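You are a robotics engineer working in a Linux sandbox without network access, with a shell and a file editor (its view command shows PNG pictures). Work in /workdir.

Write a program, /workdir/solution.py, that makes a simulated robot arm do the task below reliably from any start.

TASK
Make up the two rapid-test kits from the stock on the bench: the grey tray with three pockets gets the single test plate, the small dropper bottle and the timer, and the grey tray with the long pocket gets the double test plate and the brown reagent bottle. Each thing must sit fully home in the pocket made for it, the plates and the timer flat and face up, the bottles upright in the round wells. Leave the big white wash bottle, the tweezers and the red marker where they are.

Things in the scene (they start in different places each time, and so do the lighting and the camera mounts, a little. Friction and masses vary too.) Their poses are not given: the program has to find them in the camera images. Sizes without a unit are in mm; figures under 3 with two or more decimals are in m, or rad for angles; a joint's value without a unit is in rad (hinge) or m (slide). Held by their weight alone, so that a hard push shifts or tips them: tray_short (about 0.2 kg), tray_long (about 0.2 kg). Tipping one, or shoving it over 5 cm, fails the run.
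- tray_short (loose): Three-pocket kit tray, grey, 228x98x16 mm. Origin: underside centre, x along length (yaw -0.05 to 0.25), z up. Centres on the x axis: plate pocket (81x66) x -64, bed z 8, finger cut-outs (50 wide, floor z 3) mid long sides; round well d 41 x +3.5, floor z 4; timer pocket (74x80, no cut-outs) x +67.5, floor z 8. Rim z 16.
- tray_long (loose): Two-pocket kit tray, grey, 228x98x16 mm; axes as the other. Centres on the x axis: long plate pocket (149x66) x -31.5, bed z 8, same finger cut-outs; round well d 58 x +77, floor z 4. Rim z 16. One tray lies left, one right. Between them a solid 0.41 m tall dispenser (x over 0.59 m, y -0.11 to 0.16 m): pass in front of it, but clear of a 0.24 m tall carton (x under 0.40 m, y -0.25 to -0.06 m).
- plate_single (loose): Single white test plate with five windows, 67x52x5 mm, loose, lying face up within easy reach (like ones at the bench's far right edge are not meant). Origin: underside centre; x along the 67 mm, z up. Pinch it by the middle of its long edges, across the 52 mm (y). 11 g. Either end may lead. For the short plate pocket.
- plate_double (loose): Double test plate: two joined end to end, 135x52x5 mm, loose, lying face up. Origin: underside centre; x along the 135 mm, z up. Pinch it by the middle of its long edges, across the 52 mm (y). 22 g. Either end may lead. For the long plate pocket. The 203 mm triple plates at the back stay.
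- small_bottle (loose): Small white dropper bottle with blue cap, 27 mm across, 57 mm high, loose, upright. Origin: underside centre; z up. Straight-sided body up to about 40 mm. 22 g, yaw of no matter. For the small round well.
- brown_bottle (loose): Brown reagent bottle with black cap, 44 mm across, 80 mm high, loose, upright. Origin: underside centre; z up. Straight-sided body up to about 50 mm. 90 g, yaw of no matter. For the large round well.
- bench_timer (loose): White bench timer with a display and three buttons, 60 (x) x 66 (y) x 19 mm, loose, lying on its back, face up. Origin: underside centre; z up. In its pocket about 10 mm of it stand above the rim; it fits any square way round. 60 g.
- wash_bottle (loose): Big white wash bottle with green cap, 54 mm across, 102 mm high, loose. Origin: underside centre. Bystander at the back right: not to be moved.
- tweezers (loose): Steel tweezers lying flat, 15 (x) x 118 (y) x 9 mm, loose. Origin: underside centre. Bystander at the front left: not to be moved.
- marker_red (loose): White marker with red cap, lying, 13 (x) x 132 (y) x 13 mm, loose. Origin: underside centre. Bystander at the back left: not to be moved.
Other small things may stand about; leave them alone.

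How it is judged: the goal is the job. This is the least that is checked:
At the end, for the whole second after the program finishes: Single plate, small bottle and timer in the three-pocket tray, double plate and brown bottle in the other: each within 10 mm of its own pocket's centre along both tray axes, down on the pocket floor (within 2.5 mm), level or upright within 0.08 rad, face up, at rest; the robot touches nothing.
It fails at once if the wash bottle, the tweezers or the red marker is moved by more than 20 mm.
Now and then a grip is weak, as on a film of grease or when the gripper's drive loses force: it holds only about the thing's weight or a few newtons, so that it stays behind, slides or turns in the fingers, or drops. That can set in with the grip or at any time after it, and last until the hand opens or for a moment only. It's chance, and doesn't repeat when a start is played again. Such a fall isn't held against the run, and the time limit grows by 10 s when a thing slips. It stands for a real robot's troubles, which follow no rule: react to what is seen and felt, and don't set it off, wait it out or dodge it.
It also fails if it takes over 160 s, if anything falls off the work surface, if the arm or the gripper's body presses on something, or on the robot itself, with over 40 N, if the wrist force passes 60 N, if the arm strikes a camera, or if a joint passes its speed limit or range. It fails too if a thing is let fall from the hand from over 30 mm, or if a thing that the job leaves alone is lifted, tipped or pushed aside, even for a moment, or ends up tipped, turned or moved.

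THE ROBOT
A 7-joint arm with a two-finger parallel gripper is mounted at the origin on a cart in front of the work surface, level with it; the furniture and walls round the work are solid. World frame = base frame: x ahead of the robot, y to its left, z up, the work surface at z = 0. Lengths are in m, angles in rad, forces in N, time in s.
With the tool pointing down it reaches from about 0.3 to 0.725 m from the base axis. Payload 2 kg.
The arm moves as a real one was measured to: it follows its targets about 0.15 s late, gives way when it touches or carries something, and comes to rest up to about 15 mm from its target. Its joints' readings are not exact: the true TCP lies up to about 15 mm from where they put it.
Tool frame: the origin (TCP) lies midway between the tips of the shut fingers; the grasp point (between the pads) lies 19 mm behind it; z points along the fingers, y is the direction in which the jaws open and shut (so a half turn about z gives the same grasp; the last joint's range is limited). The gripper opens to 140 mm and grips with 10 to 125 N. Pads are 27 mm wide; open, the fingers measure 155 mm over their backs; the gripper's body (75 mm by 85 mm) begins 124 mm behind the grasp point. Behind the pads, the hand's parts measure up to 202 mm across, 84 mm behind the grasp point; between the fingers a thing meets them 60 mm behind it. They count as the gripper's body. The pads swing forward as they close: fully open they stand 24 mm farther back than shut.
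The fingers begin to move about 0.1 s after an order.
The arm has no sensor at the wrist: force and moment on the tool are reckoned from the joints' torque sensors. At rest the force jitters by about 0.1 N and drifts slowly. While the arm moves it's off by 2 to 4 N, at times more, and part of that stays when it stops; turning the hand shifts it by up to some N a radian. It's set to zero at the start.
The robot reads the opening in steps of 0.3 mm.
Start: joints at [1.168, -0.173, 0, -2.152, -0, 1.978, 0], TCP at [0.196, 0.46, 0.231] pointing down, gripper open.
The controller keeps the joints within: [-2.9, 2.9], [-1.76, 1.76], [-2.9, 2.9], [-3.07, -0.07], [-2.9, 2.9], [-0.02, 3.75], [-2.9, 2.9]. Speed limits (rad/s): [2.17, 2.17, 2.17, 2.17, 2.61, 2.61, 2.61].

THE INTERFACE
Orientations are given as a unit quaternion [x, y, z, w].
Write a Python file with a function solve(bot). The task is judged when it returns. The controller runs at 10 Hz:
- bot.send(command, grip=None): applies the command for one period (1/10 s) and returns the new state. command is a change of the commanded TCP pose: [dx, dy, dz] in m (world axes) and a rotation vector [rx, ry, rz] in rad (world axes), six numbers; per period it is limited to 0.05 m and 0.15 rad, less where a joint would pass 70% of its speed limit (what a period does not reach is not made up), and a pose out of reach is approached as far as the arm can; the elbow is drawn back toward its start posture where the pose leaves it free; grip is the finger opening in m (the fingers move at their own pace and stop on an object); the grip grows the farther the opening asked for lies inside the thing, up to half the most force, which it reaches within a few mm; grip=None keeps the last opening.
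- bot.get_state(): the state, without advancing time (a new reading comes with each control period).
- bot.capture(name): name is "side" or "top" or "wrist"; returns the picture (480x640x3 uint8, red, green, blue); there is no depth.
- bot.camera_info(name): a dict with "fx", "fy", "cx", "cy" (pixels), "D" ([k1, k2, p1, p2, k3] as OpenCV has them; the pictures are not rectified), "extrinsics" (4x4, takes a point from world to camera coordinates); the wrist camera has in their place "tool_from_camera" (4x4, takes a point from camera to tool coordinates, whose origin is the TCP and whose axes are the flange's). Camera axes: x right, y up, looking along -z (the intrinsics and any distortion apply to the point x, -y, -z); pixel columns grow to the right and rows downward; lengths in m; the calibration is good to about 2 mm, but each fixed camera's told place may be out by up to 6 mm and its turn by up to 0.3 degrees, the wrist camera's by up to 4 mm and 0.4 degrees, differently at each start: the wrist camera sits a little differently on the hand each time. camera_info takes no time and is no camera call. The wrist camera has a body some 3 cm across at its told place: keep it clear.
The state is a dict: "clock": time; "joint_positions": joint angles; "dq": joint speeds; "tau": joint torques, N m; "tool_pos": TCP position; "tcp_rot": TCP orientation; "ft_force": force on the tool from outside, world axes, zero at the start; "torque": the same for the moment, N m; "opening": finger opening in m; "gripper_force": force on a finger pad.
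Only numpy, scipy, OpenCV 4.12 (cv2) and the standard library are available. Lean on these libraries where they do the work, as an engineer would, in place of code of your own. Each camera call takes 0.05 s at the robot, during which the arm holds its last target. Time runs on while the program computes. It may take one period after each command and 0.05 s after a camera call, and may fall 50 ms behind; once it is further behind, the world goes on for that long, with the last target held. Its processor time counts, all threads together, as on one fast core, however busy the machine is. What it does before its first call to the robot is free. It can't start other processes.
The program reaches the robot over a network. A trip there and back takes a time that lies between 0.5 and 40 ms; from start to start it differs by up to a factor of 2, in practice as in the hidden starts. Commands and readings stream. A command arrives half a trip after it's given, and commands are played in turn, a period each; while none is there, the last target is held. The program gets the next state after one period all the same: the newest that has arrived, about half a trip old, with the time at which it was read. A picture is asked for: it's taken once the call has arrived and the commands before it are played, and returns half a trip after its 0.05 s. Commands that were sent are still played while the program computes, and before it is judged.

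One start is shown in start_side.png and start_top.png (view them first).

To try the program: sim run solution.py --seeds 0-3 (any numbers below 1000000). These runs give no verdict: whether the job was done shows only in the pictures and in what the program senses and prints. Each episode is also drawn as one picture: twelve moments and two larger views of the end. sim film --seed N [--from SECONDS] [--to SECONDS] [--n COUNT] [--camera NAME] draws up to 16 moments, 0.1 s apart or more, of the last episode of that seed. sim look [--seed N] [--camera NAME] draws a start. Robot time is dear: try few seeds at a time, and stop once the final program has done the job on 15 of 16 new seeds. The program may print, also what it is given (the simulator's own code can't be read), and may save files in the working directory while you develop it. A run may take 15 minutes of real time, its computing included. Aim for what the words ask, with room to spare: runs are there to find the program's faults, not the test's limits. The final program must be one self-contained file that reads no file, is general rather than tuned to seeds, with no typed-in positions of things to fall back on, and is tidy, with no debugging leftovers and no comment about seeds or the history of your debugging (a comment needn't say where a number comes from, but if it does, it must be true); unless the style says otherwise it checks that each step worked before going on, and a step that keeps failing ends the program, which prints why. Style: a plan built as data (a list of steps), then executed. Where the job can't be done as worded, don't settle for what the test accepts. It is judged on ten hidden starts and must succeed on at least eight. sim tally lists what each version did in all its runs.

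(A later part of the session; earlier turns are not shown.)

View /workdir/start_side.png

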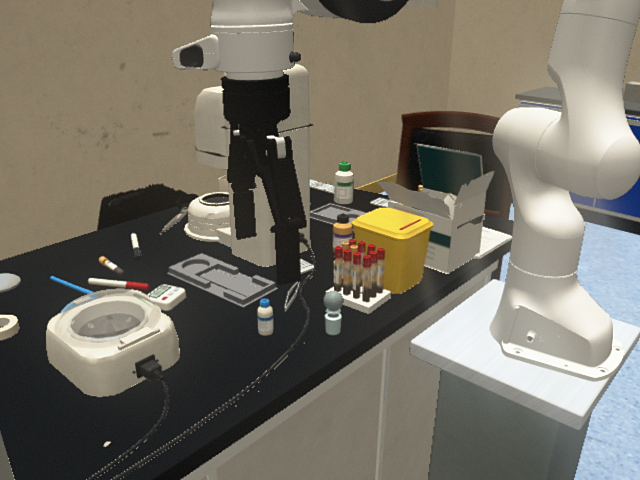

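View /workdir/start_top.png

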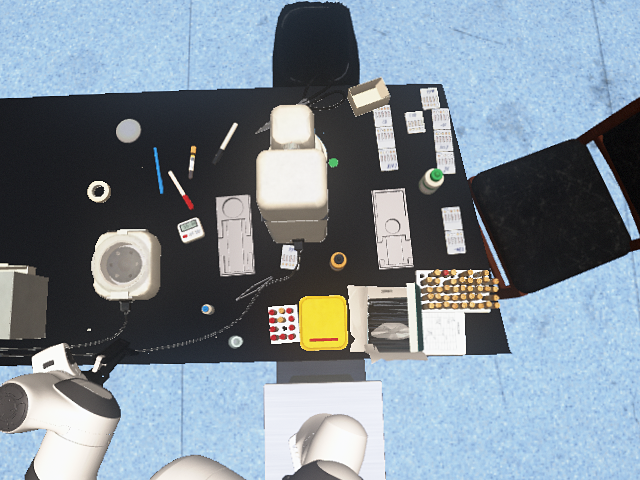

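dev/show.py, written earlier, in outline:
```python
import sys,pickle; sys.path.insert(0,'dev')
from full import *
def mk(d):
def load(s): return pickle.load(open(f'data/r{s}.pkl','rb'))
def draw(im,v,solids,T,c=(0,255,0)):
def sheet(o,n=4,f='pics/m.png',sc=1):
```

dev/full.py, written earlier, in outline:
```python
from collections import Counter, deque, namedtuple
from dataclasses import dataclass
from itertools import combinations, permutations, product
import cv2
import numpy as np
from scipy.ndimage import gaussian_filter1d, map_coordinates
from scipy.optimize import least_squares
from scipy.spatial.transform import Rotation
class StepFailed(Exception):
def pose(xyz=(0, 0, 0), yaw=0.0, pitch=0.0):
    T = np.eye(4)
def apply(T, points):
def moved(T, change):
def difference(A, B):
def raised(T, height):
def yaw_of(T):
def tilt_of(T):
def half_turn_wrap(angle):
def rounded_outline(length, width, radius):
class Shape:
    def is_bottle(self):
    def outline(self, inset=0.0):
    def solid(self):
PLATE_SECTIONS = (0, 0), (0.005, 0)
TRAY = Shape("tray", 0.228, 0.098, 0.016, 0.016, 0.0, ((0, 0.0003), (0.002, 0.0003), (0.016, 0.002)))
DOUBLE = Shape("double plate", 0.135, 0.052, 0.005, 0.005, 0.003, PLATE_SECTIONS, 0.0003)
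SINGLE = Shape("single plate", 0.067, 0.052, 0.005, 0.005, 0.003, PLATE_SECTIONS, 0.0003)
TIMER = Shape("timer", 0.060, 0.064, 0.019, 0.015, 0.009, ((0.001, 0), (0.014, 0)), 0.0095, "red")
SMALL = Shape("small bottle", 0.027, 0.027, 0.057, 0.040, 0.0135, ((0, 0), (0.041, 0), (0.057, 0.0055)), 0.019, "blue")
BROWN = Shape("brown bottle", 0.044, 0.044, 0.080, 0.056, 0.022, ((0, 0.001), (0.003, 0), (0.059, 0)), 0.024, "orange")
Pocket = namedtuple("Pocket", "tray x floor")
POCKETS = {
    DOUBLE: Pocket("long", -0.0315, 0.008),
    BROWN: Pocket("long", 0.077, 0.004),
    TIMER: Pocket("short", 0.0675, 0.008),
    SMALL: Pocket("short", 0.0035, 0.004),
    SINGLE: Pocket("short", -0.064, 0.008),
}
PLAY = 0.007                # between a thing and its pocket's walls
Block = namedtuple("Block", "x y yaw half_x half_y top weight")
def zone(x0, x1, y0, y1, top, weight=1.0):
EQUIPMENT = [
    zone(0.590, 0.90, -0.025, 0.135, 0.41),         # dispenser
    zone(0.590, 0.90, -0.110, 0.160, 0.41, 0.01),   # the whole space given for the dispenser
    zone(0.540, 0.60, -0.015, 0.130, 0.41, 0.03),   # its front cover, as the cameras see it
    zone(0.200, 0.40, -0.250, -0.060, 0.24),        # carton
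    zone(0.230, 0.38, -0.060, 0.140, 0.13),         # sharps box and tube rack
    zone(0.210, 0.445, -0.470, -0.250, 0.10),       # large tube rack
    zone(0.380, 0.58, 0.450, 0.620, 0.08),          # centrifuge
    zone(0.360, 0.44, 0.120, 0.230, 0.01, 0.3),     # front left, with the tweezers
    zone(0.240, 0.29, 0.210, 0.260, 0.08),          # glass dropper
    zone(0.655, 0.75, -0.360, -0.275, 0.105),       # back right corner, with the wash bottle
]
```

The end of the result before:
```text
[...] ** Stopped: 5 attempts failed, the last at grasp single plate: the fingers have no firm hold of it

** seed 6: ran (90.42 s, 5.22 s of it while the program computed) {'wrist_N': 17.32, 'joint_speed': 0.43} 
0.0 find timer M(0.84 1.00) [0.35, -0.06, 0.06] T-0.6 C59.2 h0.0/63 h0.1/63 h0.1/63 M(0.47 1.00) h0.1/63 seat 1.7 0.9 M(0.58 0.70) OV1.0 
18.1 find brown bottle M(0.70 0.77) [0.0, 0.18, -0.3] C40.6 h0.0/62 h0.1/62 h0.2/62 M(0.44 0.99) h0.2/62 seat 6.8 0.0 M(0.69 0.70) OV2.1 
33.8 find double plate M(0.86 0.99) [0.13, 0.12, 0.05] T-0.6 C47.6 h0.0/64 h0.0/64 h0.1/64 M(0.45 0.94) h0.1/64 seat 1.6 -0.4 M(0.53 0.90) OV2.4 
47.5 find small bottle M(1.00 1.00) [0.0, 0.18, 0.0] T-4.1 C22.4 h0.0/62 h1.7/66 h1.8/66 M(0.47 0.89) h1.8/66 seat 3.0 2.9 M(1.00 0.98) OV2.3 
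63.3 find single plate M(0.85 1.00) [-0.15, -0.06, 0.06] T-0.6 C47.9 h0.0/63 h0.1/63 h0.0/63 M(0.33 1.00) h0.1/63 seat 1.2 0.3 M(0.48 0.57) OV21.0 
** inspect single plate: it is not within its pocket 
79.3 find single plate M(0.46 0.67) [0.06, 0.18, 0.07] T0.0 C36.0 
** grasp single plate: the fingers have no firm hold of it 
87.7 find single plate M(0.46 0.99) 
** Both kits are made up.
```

```bash
cd /workdir; python3 dev/show.py 4 all 20 46; cp pics/m.png pics/m2.png; python3 dev/show.py 4 trace 27.5 31.5; grep -A22 "grasp double" data/o4.txt | head -24; python3 - <<'E'
import sys; sys.path.insert(0,'dev')
from show import *
o=[]
for s in (4,5,6):
  for tag,t,a in load(s)[0]:
    if tag=='measure' and a[5]!='tray' and a[3][2,3]>0.0085 and len(o)<20:
        v=mk(a[4]); im=v.image[...,::-1].copy(); v.clear[4:-4,4:-4]=1; draw(im,v,[SH[a[5]].solid],a[2]); o.append(im[80:420,160:560])
sheet(o,5)
E
```

View /workdir/pics/m.png

View /workdir/pics/m2.png

```text
     20.3 grasp double plate [0.06, 0.12, -0.0]
        touch -0.0009 [-0.1 -0.8 -4.2  2.3  4.7  1. ]
        closed 0.0476 64.1207 [  2.7  -6.   -0.8 -10.8  -3.9   2.1]
        in hand double plate 0.0 64.172
     23.6 lift double plate 
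        in hand double plate 0.0282 63.5319
     24.6 carry double plate 
        in hand double plate 0.0518 63.5471
        measure tray s0.47 q0.98 [ 579.5 -217.3    5.5] d [ 0.2 -0.6  0.2  0.   0.   8.8]
     26.7 insert double plate 
        in hand double plate 0.0514 63.5483
        seat False 0.0079 0.0053 [ 0.8 -0.9  7.9 -3.5 -2.9  1.5]
    insert double plate: it stands on the pocket's rim
        recover
     35.2 find double plate 
        measure double plate s0.87 q0.99 [ 571.8 -369.7    8.7] d [  1.9  -0.9   0.7   0.    0.  -10.5]
     36.0 grasp double plate [0.05, 0.12, 0.01]
        touch -0.0006 [ 0.8 -0.3 -3.9  1.8  1.2 -3. ]
        closed 0.0476 64.0667 [ 3.8 -4.7 -0.5 -9.5 -7.2 -0.8]
        in hand double plate 0.0 63.9607
     39.4 lift double plate 
        in hand double plate 0.0319 63.5545
     40.4 carry double plate 
        in hand double plate 0.0559 63.572
Traceback (most recent call last):
  File "/workdir/dev/show.py", line 18, in <module>
    L,S=load(sys.argv[1]); t0,t1=(map(float,sys.argv[3:5]) if len(sys.argv)>3 else (0,999))
        ~~~~^^^^^^^^^^^^^
  File "/workdir/dev/show.py", line 6, in load
    def load(s): return pickle.load(open(f'data/r{s}.pkl','rb'))
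                        ~~~~~~~~~~~^^^^^^^^^^^^^^^^^^^^^^^^^^^^^
ModuleNotFoundError: No module named 'program'
Traceback (most recent call last):
  File "/workdir/dev/show.py", line 18, in <module>
    L,S=load(sys.argv[1]); t0,t1=(map(float,sys.argv[3:5]) if len(sys.argv)>3 else (0,999))
        ~~~~^^^^^^^^^^^^^
  File "/workdir/dev/show.py", line 6, in load
    def load(s): return pickle.load(open(f'data/r{s}.pkl','rb'))
                        ~~~~~~~~~~~^^^^^^^^^^^^^^^^^^^^^^^^^^^^^
ModuleNotFoundError: No module named 'program'
Traceback (most recent call last):
  File "<stdin>", line 5, in <module>
  File "/workdir/dev/show.py", line 6, in load
    def load(s): return pickle.load(open(f'data/r{s}.pkl','rb'))
                        ~~~~~~~~~~~^^^^^^^^^^^^^^^^^^^^^^^^^^^^^
ModuleNotFoundError: No module named 'program'
```

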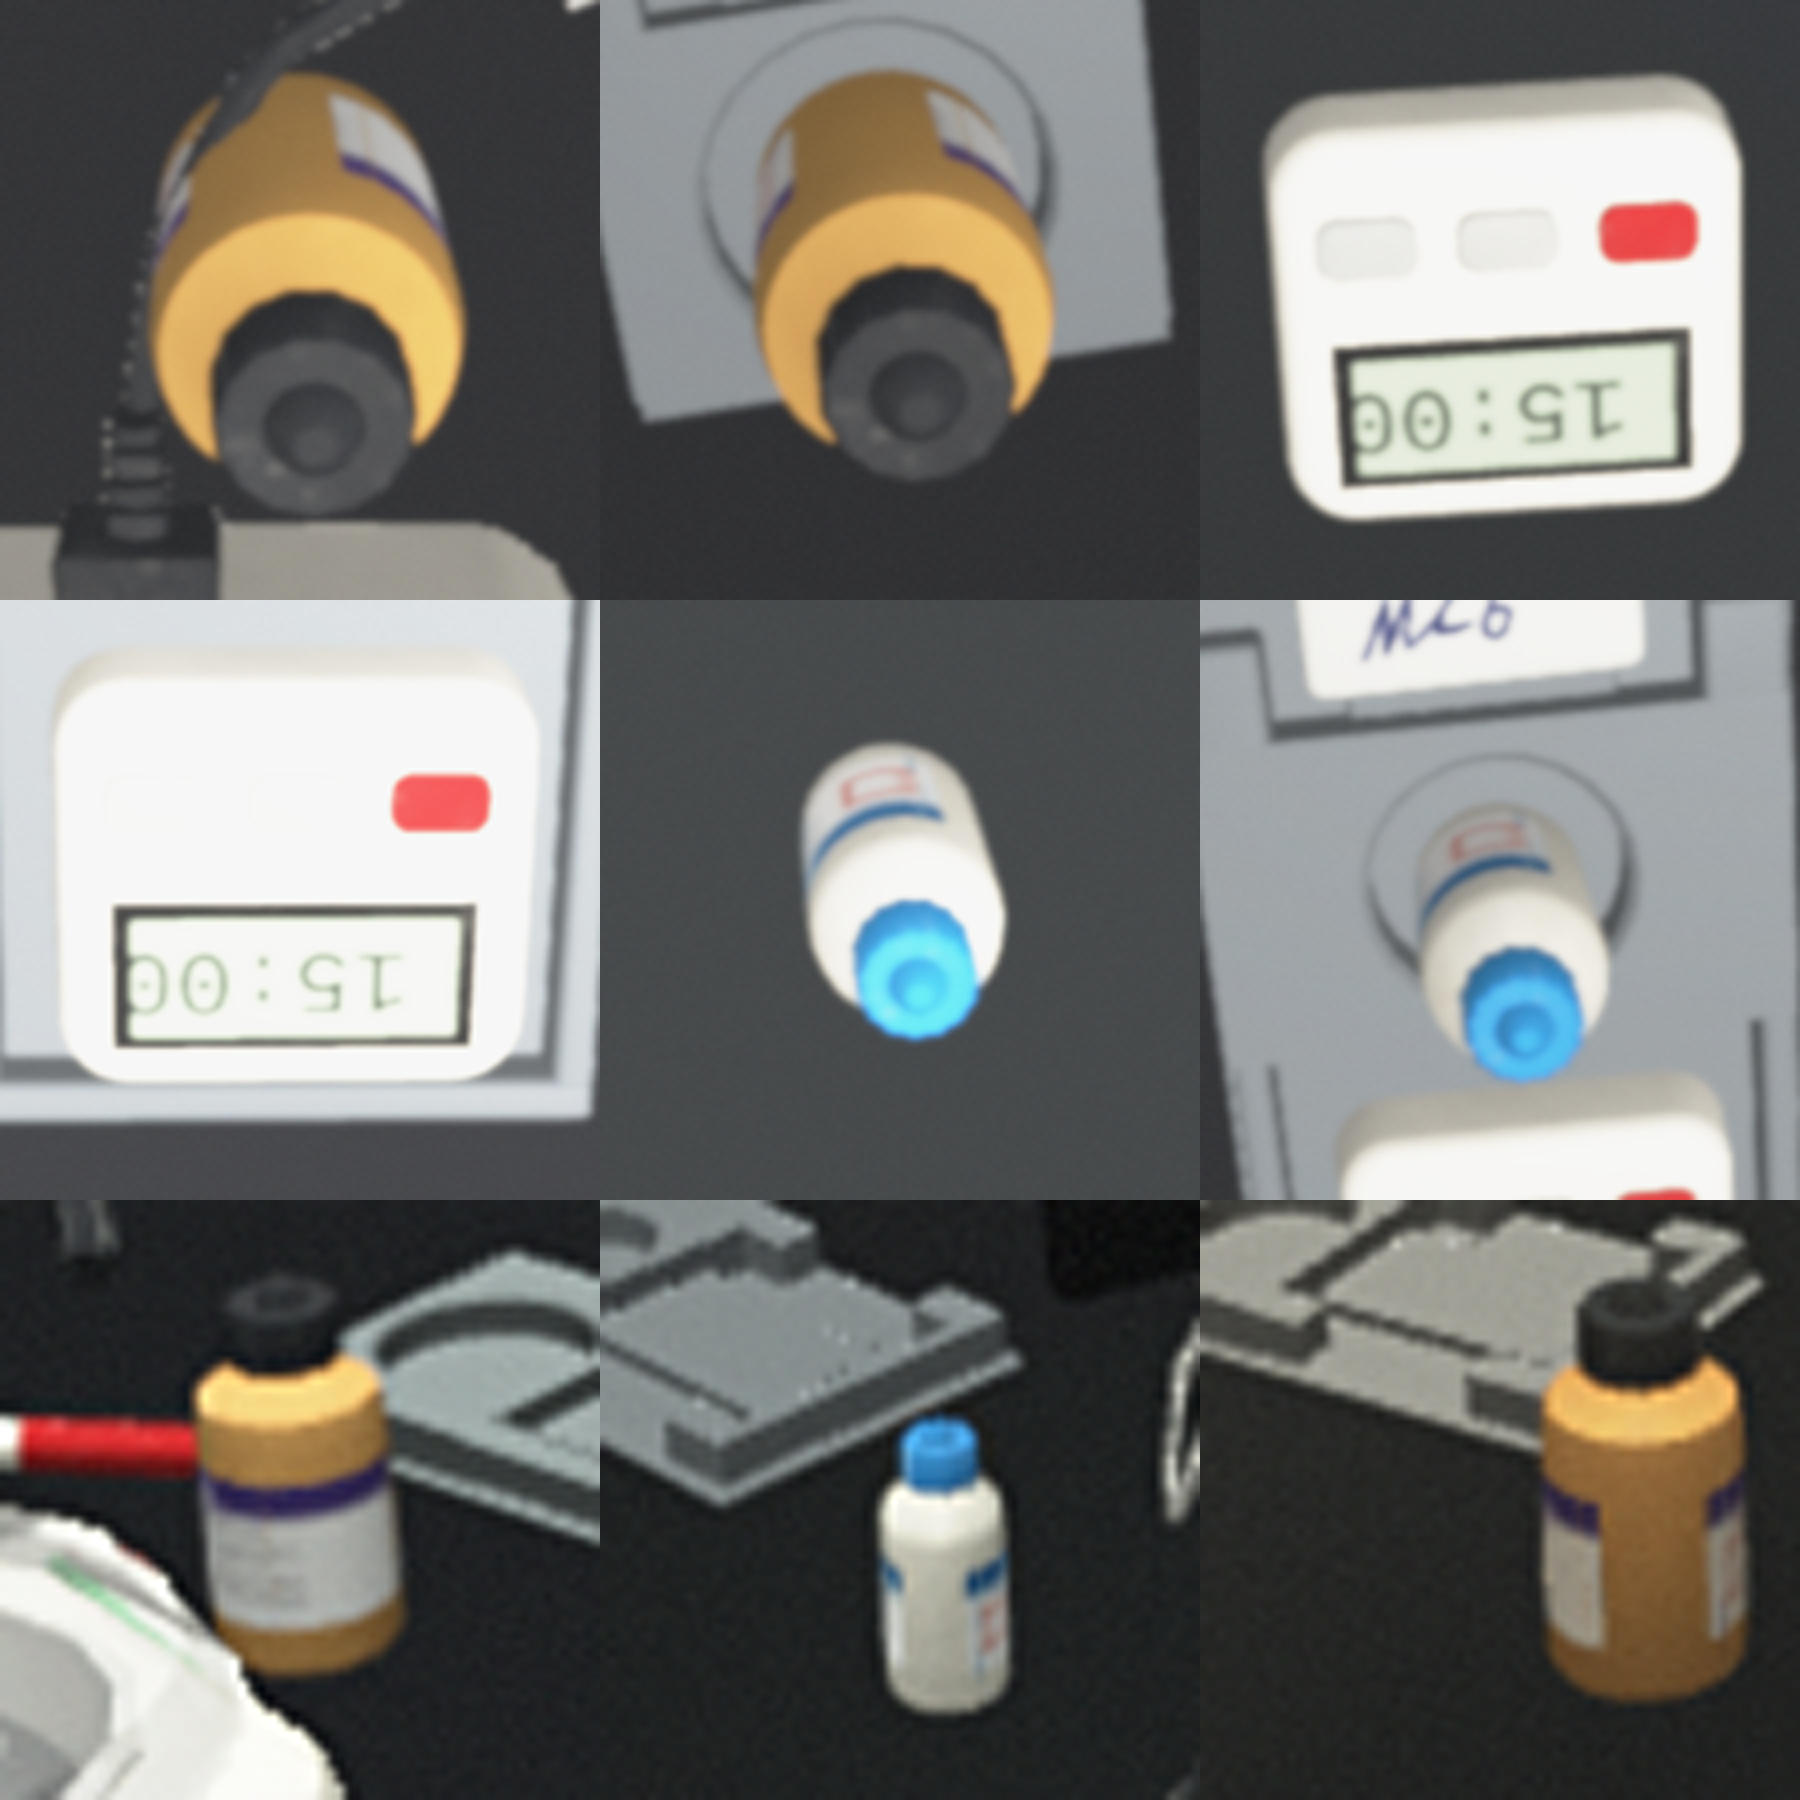

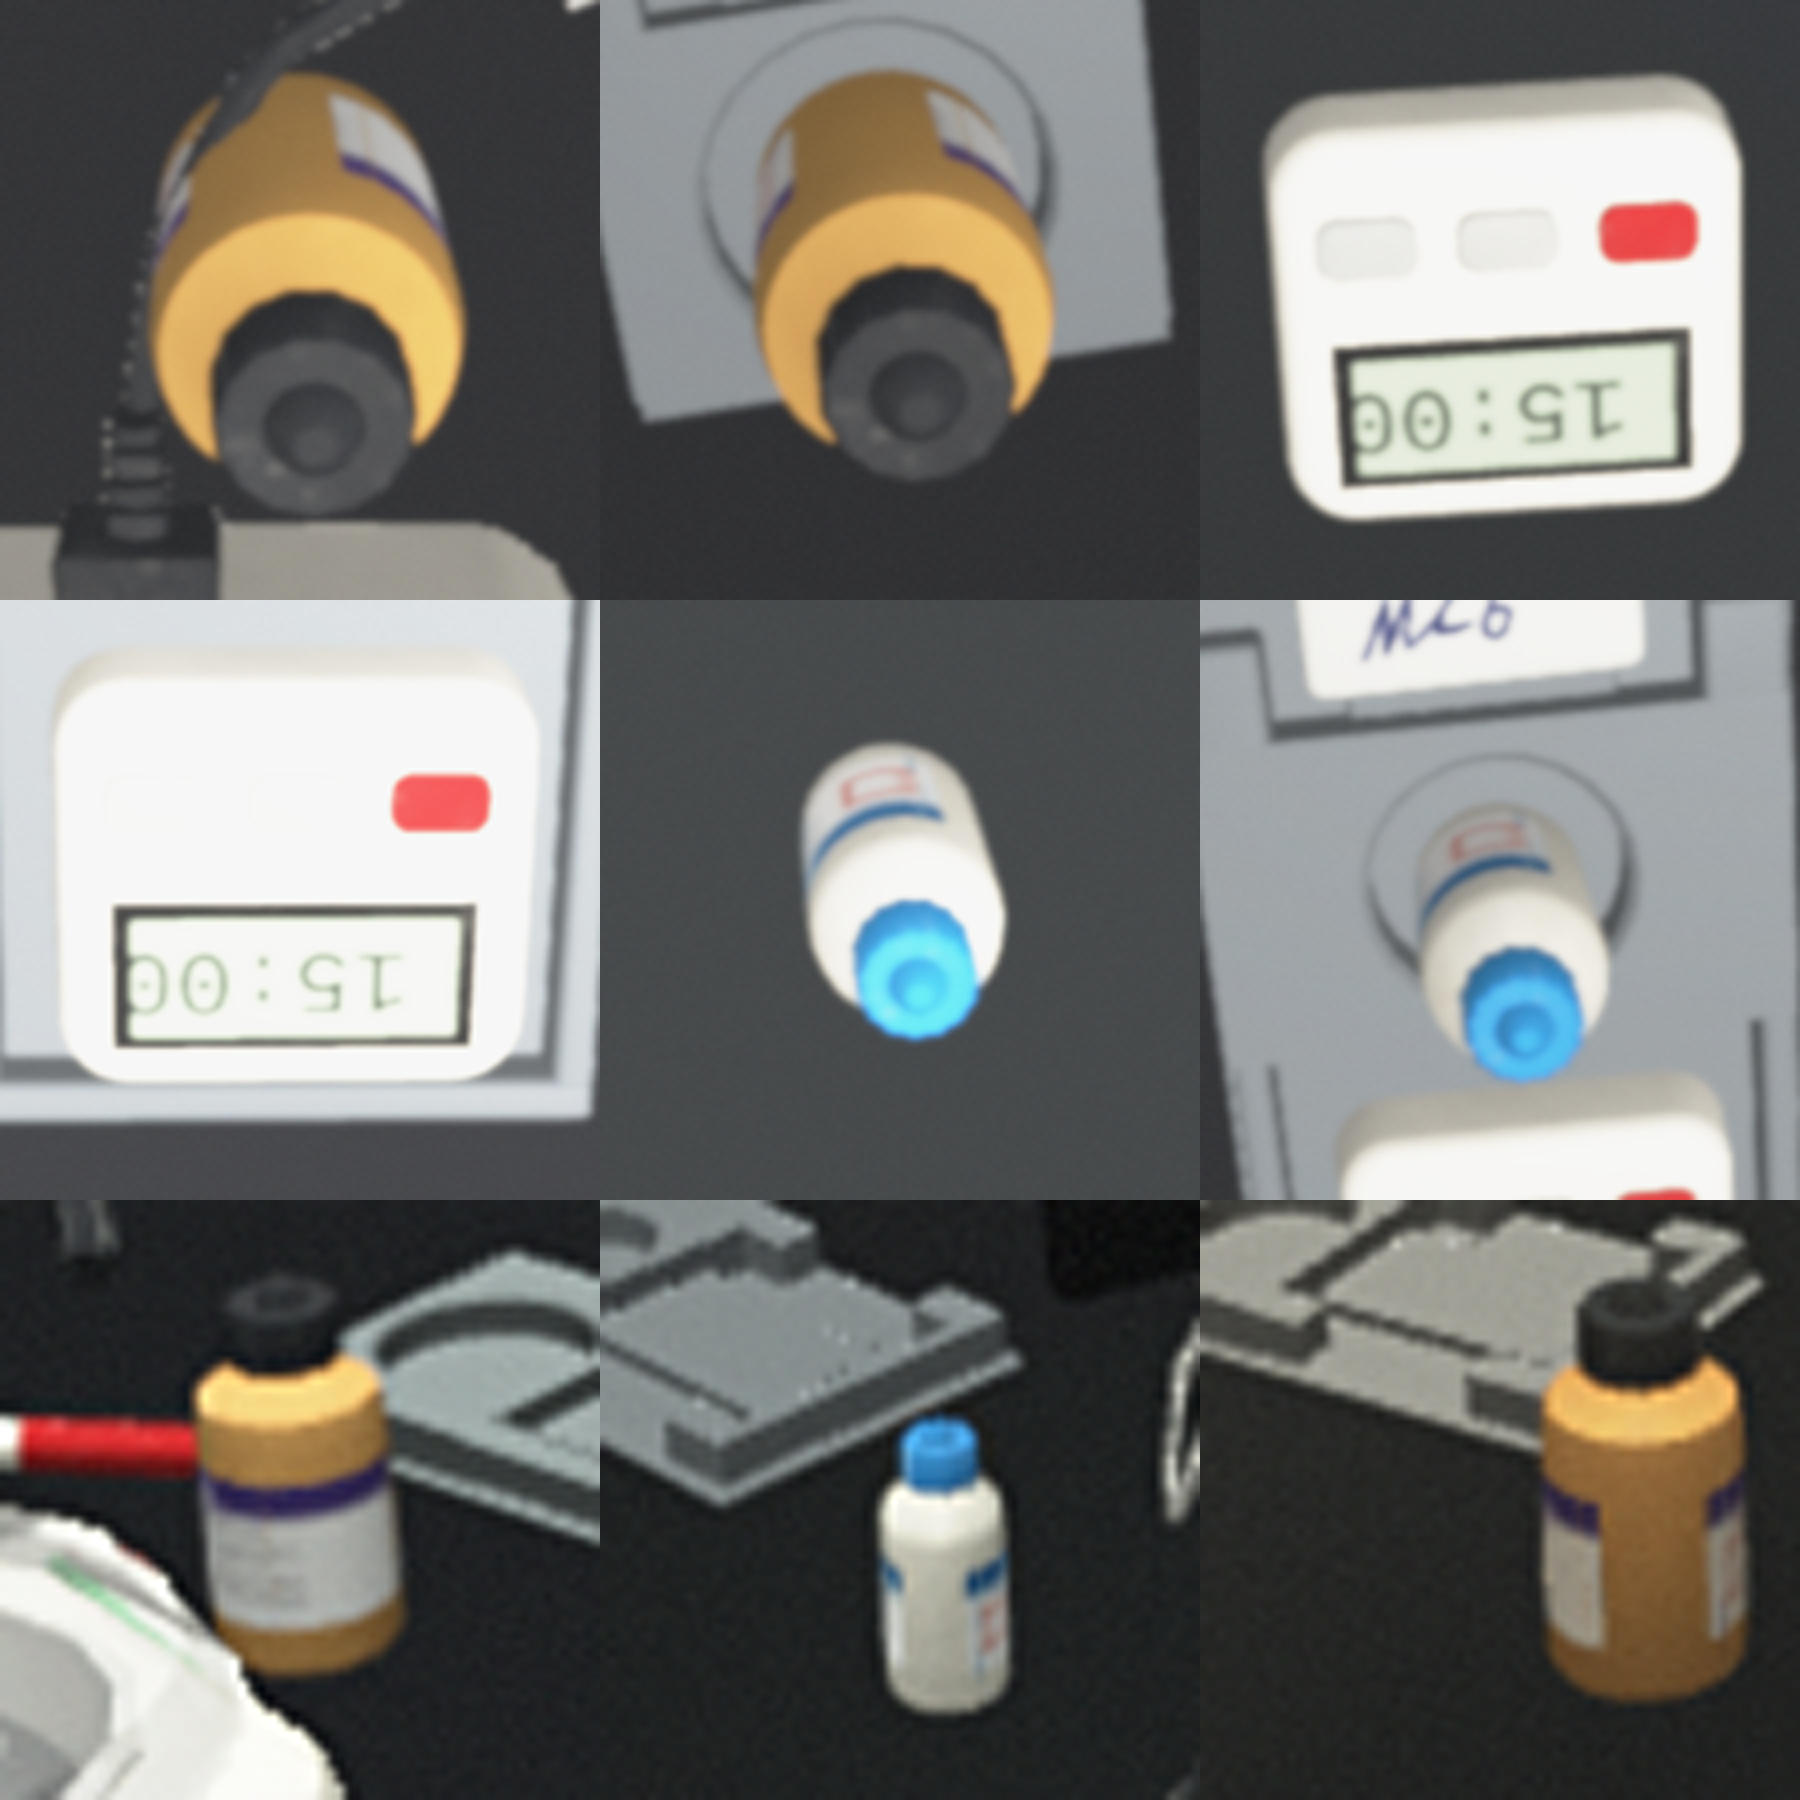

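```bash
cd /workdir; sed -i "s/^SH=/import full; sys.modules['program']=full\nSH=/" dev/show.py; python3 dev/show.py 4 all 20 46; cp pics/m.png pics/m2.png; python3 dev/show.py 4 trace 27.5 30.5; python3 - <<'E'
import sys; sys.path.insert(0,'dev')
from show import *
o=[]
for s in (4,5,6):
  for tag,t,a in load(s)[0]:
    if tag=='measure' and a[5]!='tray' and a[3][2,3]>0.0085 and len(o)<20:
        v=mk(a[4]); im=v.image[...,::-1].copy(); v.clear[4:-4,4:-4]=1; draw(im,v,[SH[a[5]].solid],a[2]); o.append(im[80:420,160:560])
sheet(o,5)
E
```

View /workdir/pics/m.png

View /workdir/pics/m2.png

```text
27.54 [ 0.4 -0.1 -0.1  0.4  0.2  3. ] [ 549.2 -217.2   53.7] [ -13.1 -124.1    0.3] [0.6 5.1 0.4] 47.6 63.5 None
27.73 [ 0.1  0.  -3.1  0.6  0.7  2.4] [ 549.8 -217.5   54.2] [ -13.5 -125.2    0.2] [ 1.3  4.2 -0.2] 47.6 63.5 None
27.82 [ 0.1  0.  -3.1  0.6  0.6  2.3] [ 549.8 -217.5   54.2] [ -13.5 -125.3    0.2] [1.2 4.3 0.1] 47.6 63.5 None
27.93 [ 0.2 -0.  -3.   0.5  0.4  2.2] [ 549.7 -217.4   53.8] [ -13.3 -124.7    0.2] [0.4 4.5 0.9] 47.6 63.5 None
28.02 [ 0.3 -0.  -4.5  0.4  0.1  2.2] [ 548.9 -217.    51.8] [ -11.9 -122.     0.2] [ 1.2  3.8 -0.4] 47.6 63.5 None
28.12 [ 0.7 -0.3 -4.  -0.3 -1.3  2.2] [ 548.6 -216.8   48.3] [ -10.9 -120.1    1.2] [-0.4  5.1 -1.4] 47.6 63.5 None
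28.23 [ 0.6 -0.2 -3.3 -0.4 -1.4  1.6] [ 548.9 -216.9   43.6] [ -10.6 -119.4    3.1] [ 2.9  3.2 -1.4] 47.6 63.5 None
28.32 [ 0.3 -0.1 -2.5 -0.2 -1.1  0.8] [ 549.5 -217.2   39. ] [ -10.7 -120.     5.2] [1.8 4.3 0.5] 47.6 63.5 None
28.43 [ 0.   0.  -2.1  0.1 -0.5  0.3] [ 550.1 -217.5   35.4] [ -11.2 -121.     6.9] [1.3 3.1 1. ] 47.6 63.5 None
28.52 [-0.1  0.1 -2.2  0.3 -0.1  0.1] [ 550.7 -217.7   33. ] [ -11.6 -122.1    8.2] [1.9 3.5 0.9] 47.6 63.5 None
28.62 [-0.2  0.1 -2.8  0.4  0.1 -0. ] [ 550.9 -217.9   31.4] [ -11.9 -122.6    8.9] [0.  4.3 0.2] 47.6 63.5 None
28.73 [-0.1  0.2 -3.4  0.4  0.   0. ] [ 550.9 -218.    29.6] [ -11.9 -122.5    9.5] [1.2 5.4 0.1] 47.6 63.5 None
28.82 [-0.   0.1 -3.5  0.3 -0.2 -0. ] [ 550.6 -217.9   26.9] [ -11.9 -122.     9.8] [0.9 3.7 0.2] 47.6 63.5 None
28.93 [ 0.2  0.1 -3.2  0.3 -0.5  0. ] [ 550.2 -217.6   23.4] [ -11.7 -121.6   10.1] [0.3 5.  1.1] 47.6 63.6 None
29.02 [ 0.2 -0.1 -2.7  0.2 -0.6 -0.1] [ 551.4 -218.3   21.5] [ -13.4 -125.2   10.6] [0.3 7.9 4.4] 47.6 64.0 None
29.12 [-0.6  0.4 -3.6  1.3  1.8 -0.2] [ 551.5 -218.4   21.2] [ -14.  -126.2   11.9] [0.6 9.4 5. ] 47.6 64.0 None
29.23 [-0.2  0.2 -1.9  1.   1.  -0.8] [ 551.5 -218.4   20.4] [ -14.6 -127.3   12.4] [-0.4  7.5  6. ] 47.6 64.1 None
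29.32 [-0.1  0.2 -2.1  1.2  1.3 -0.6] [ 551.5 -218.4   19.2] [ -15.1 -128.2   12.7] [-0.7  6.3  7.3] 47.6 64.3 None
29.43 [-0.2  0.2 -2.4  1.2  1.4 -0.6] [ 551.5 -218.4   18.8] [ -15.3 -128.6   12.8] [-2.2  6.7  9.3] 47.6 64.5 None
29.61 [-0.2  0.2 -1.   1.2  1.3 -0.6] [ 551.4 -218.4   18.7] [ -15.3 -128.5   12.8] [-3.1  6.8 11. ] 47.6 64.6 None
29.71 [-0.1  0.2  0.9  1.1  1.1 -0.5] [ 551.4 -218.4   18.7] [ -15.3 -128.4   12.7] [-3.2  6.7 11.7] 47.6 64.7 None
29.81 [-0.1  0.2  4.2  1.1  1.1 -0.5] [ 551.4 -218.4   18.7] [ -15.2 -128.4   12.8] [-3.4  6.8 11.5] 47.6 64.7 None
29.91 [-0.1  0.2  6.1  1.1  1.1 -0.5] [ 551.4 -218.4   18.7] [ -15.3 -128.5   12.9] [-3.6  6.8 11.2] 47.6 64.7 None
30.01 [-0.2  0.2  5.8  1.1  1.2 -0.6] [ 552.  -218.6   19.2] [ -15.8 -129.5   12.8] [-1.7  6.7  6.9] 47.6 64.3 None
30.11 [-0.5  0.4  4.7  1.3  1.7 -0.5] [ 553.4 -219.3   20.3] [ -16.8 -131.8   12.8] [-1.1  6.8  4.1] 47.6 64.0 None
30.21 [-1.1  0.6  4.4  1.8  2.7 -0.5] [ 555.1 -220.1   21.6] [ -18.3 -134.6   12.8] [0.8 6.6 0.8] 47.6 63.7 None
30.31 [-1.7  0.3  2.4  2.2  3.6 -0.3] [ 556.4 -220.7   22.7] [ -19.3 -136.7   12.8] [ 2.3  6.4 -2.4] 47.6 63.5 None
30.41 [-2.3 -1.3  3.3  2.3  3.7  0.1] [ 556.7 -220.9   23.6] [ -19.4 -136.6   12.8] [ 1.4  6.4 -3.6] 47.6 63.5 None
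```

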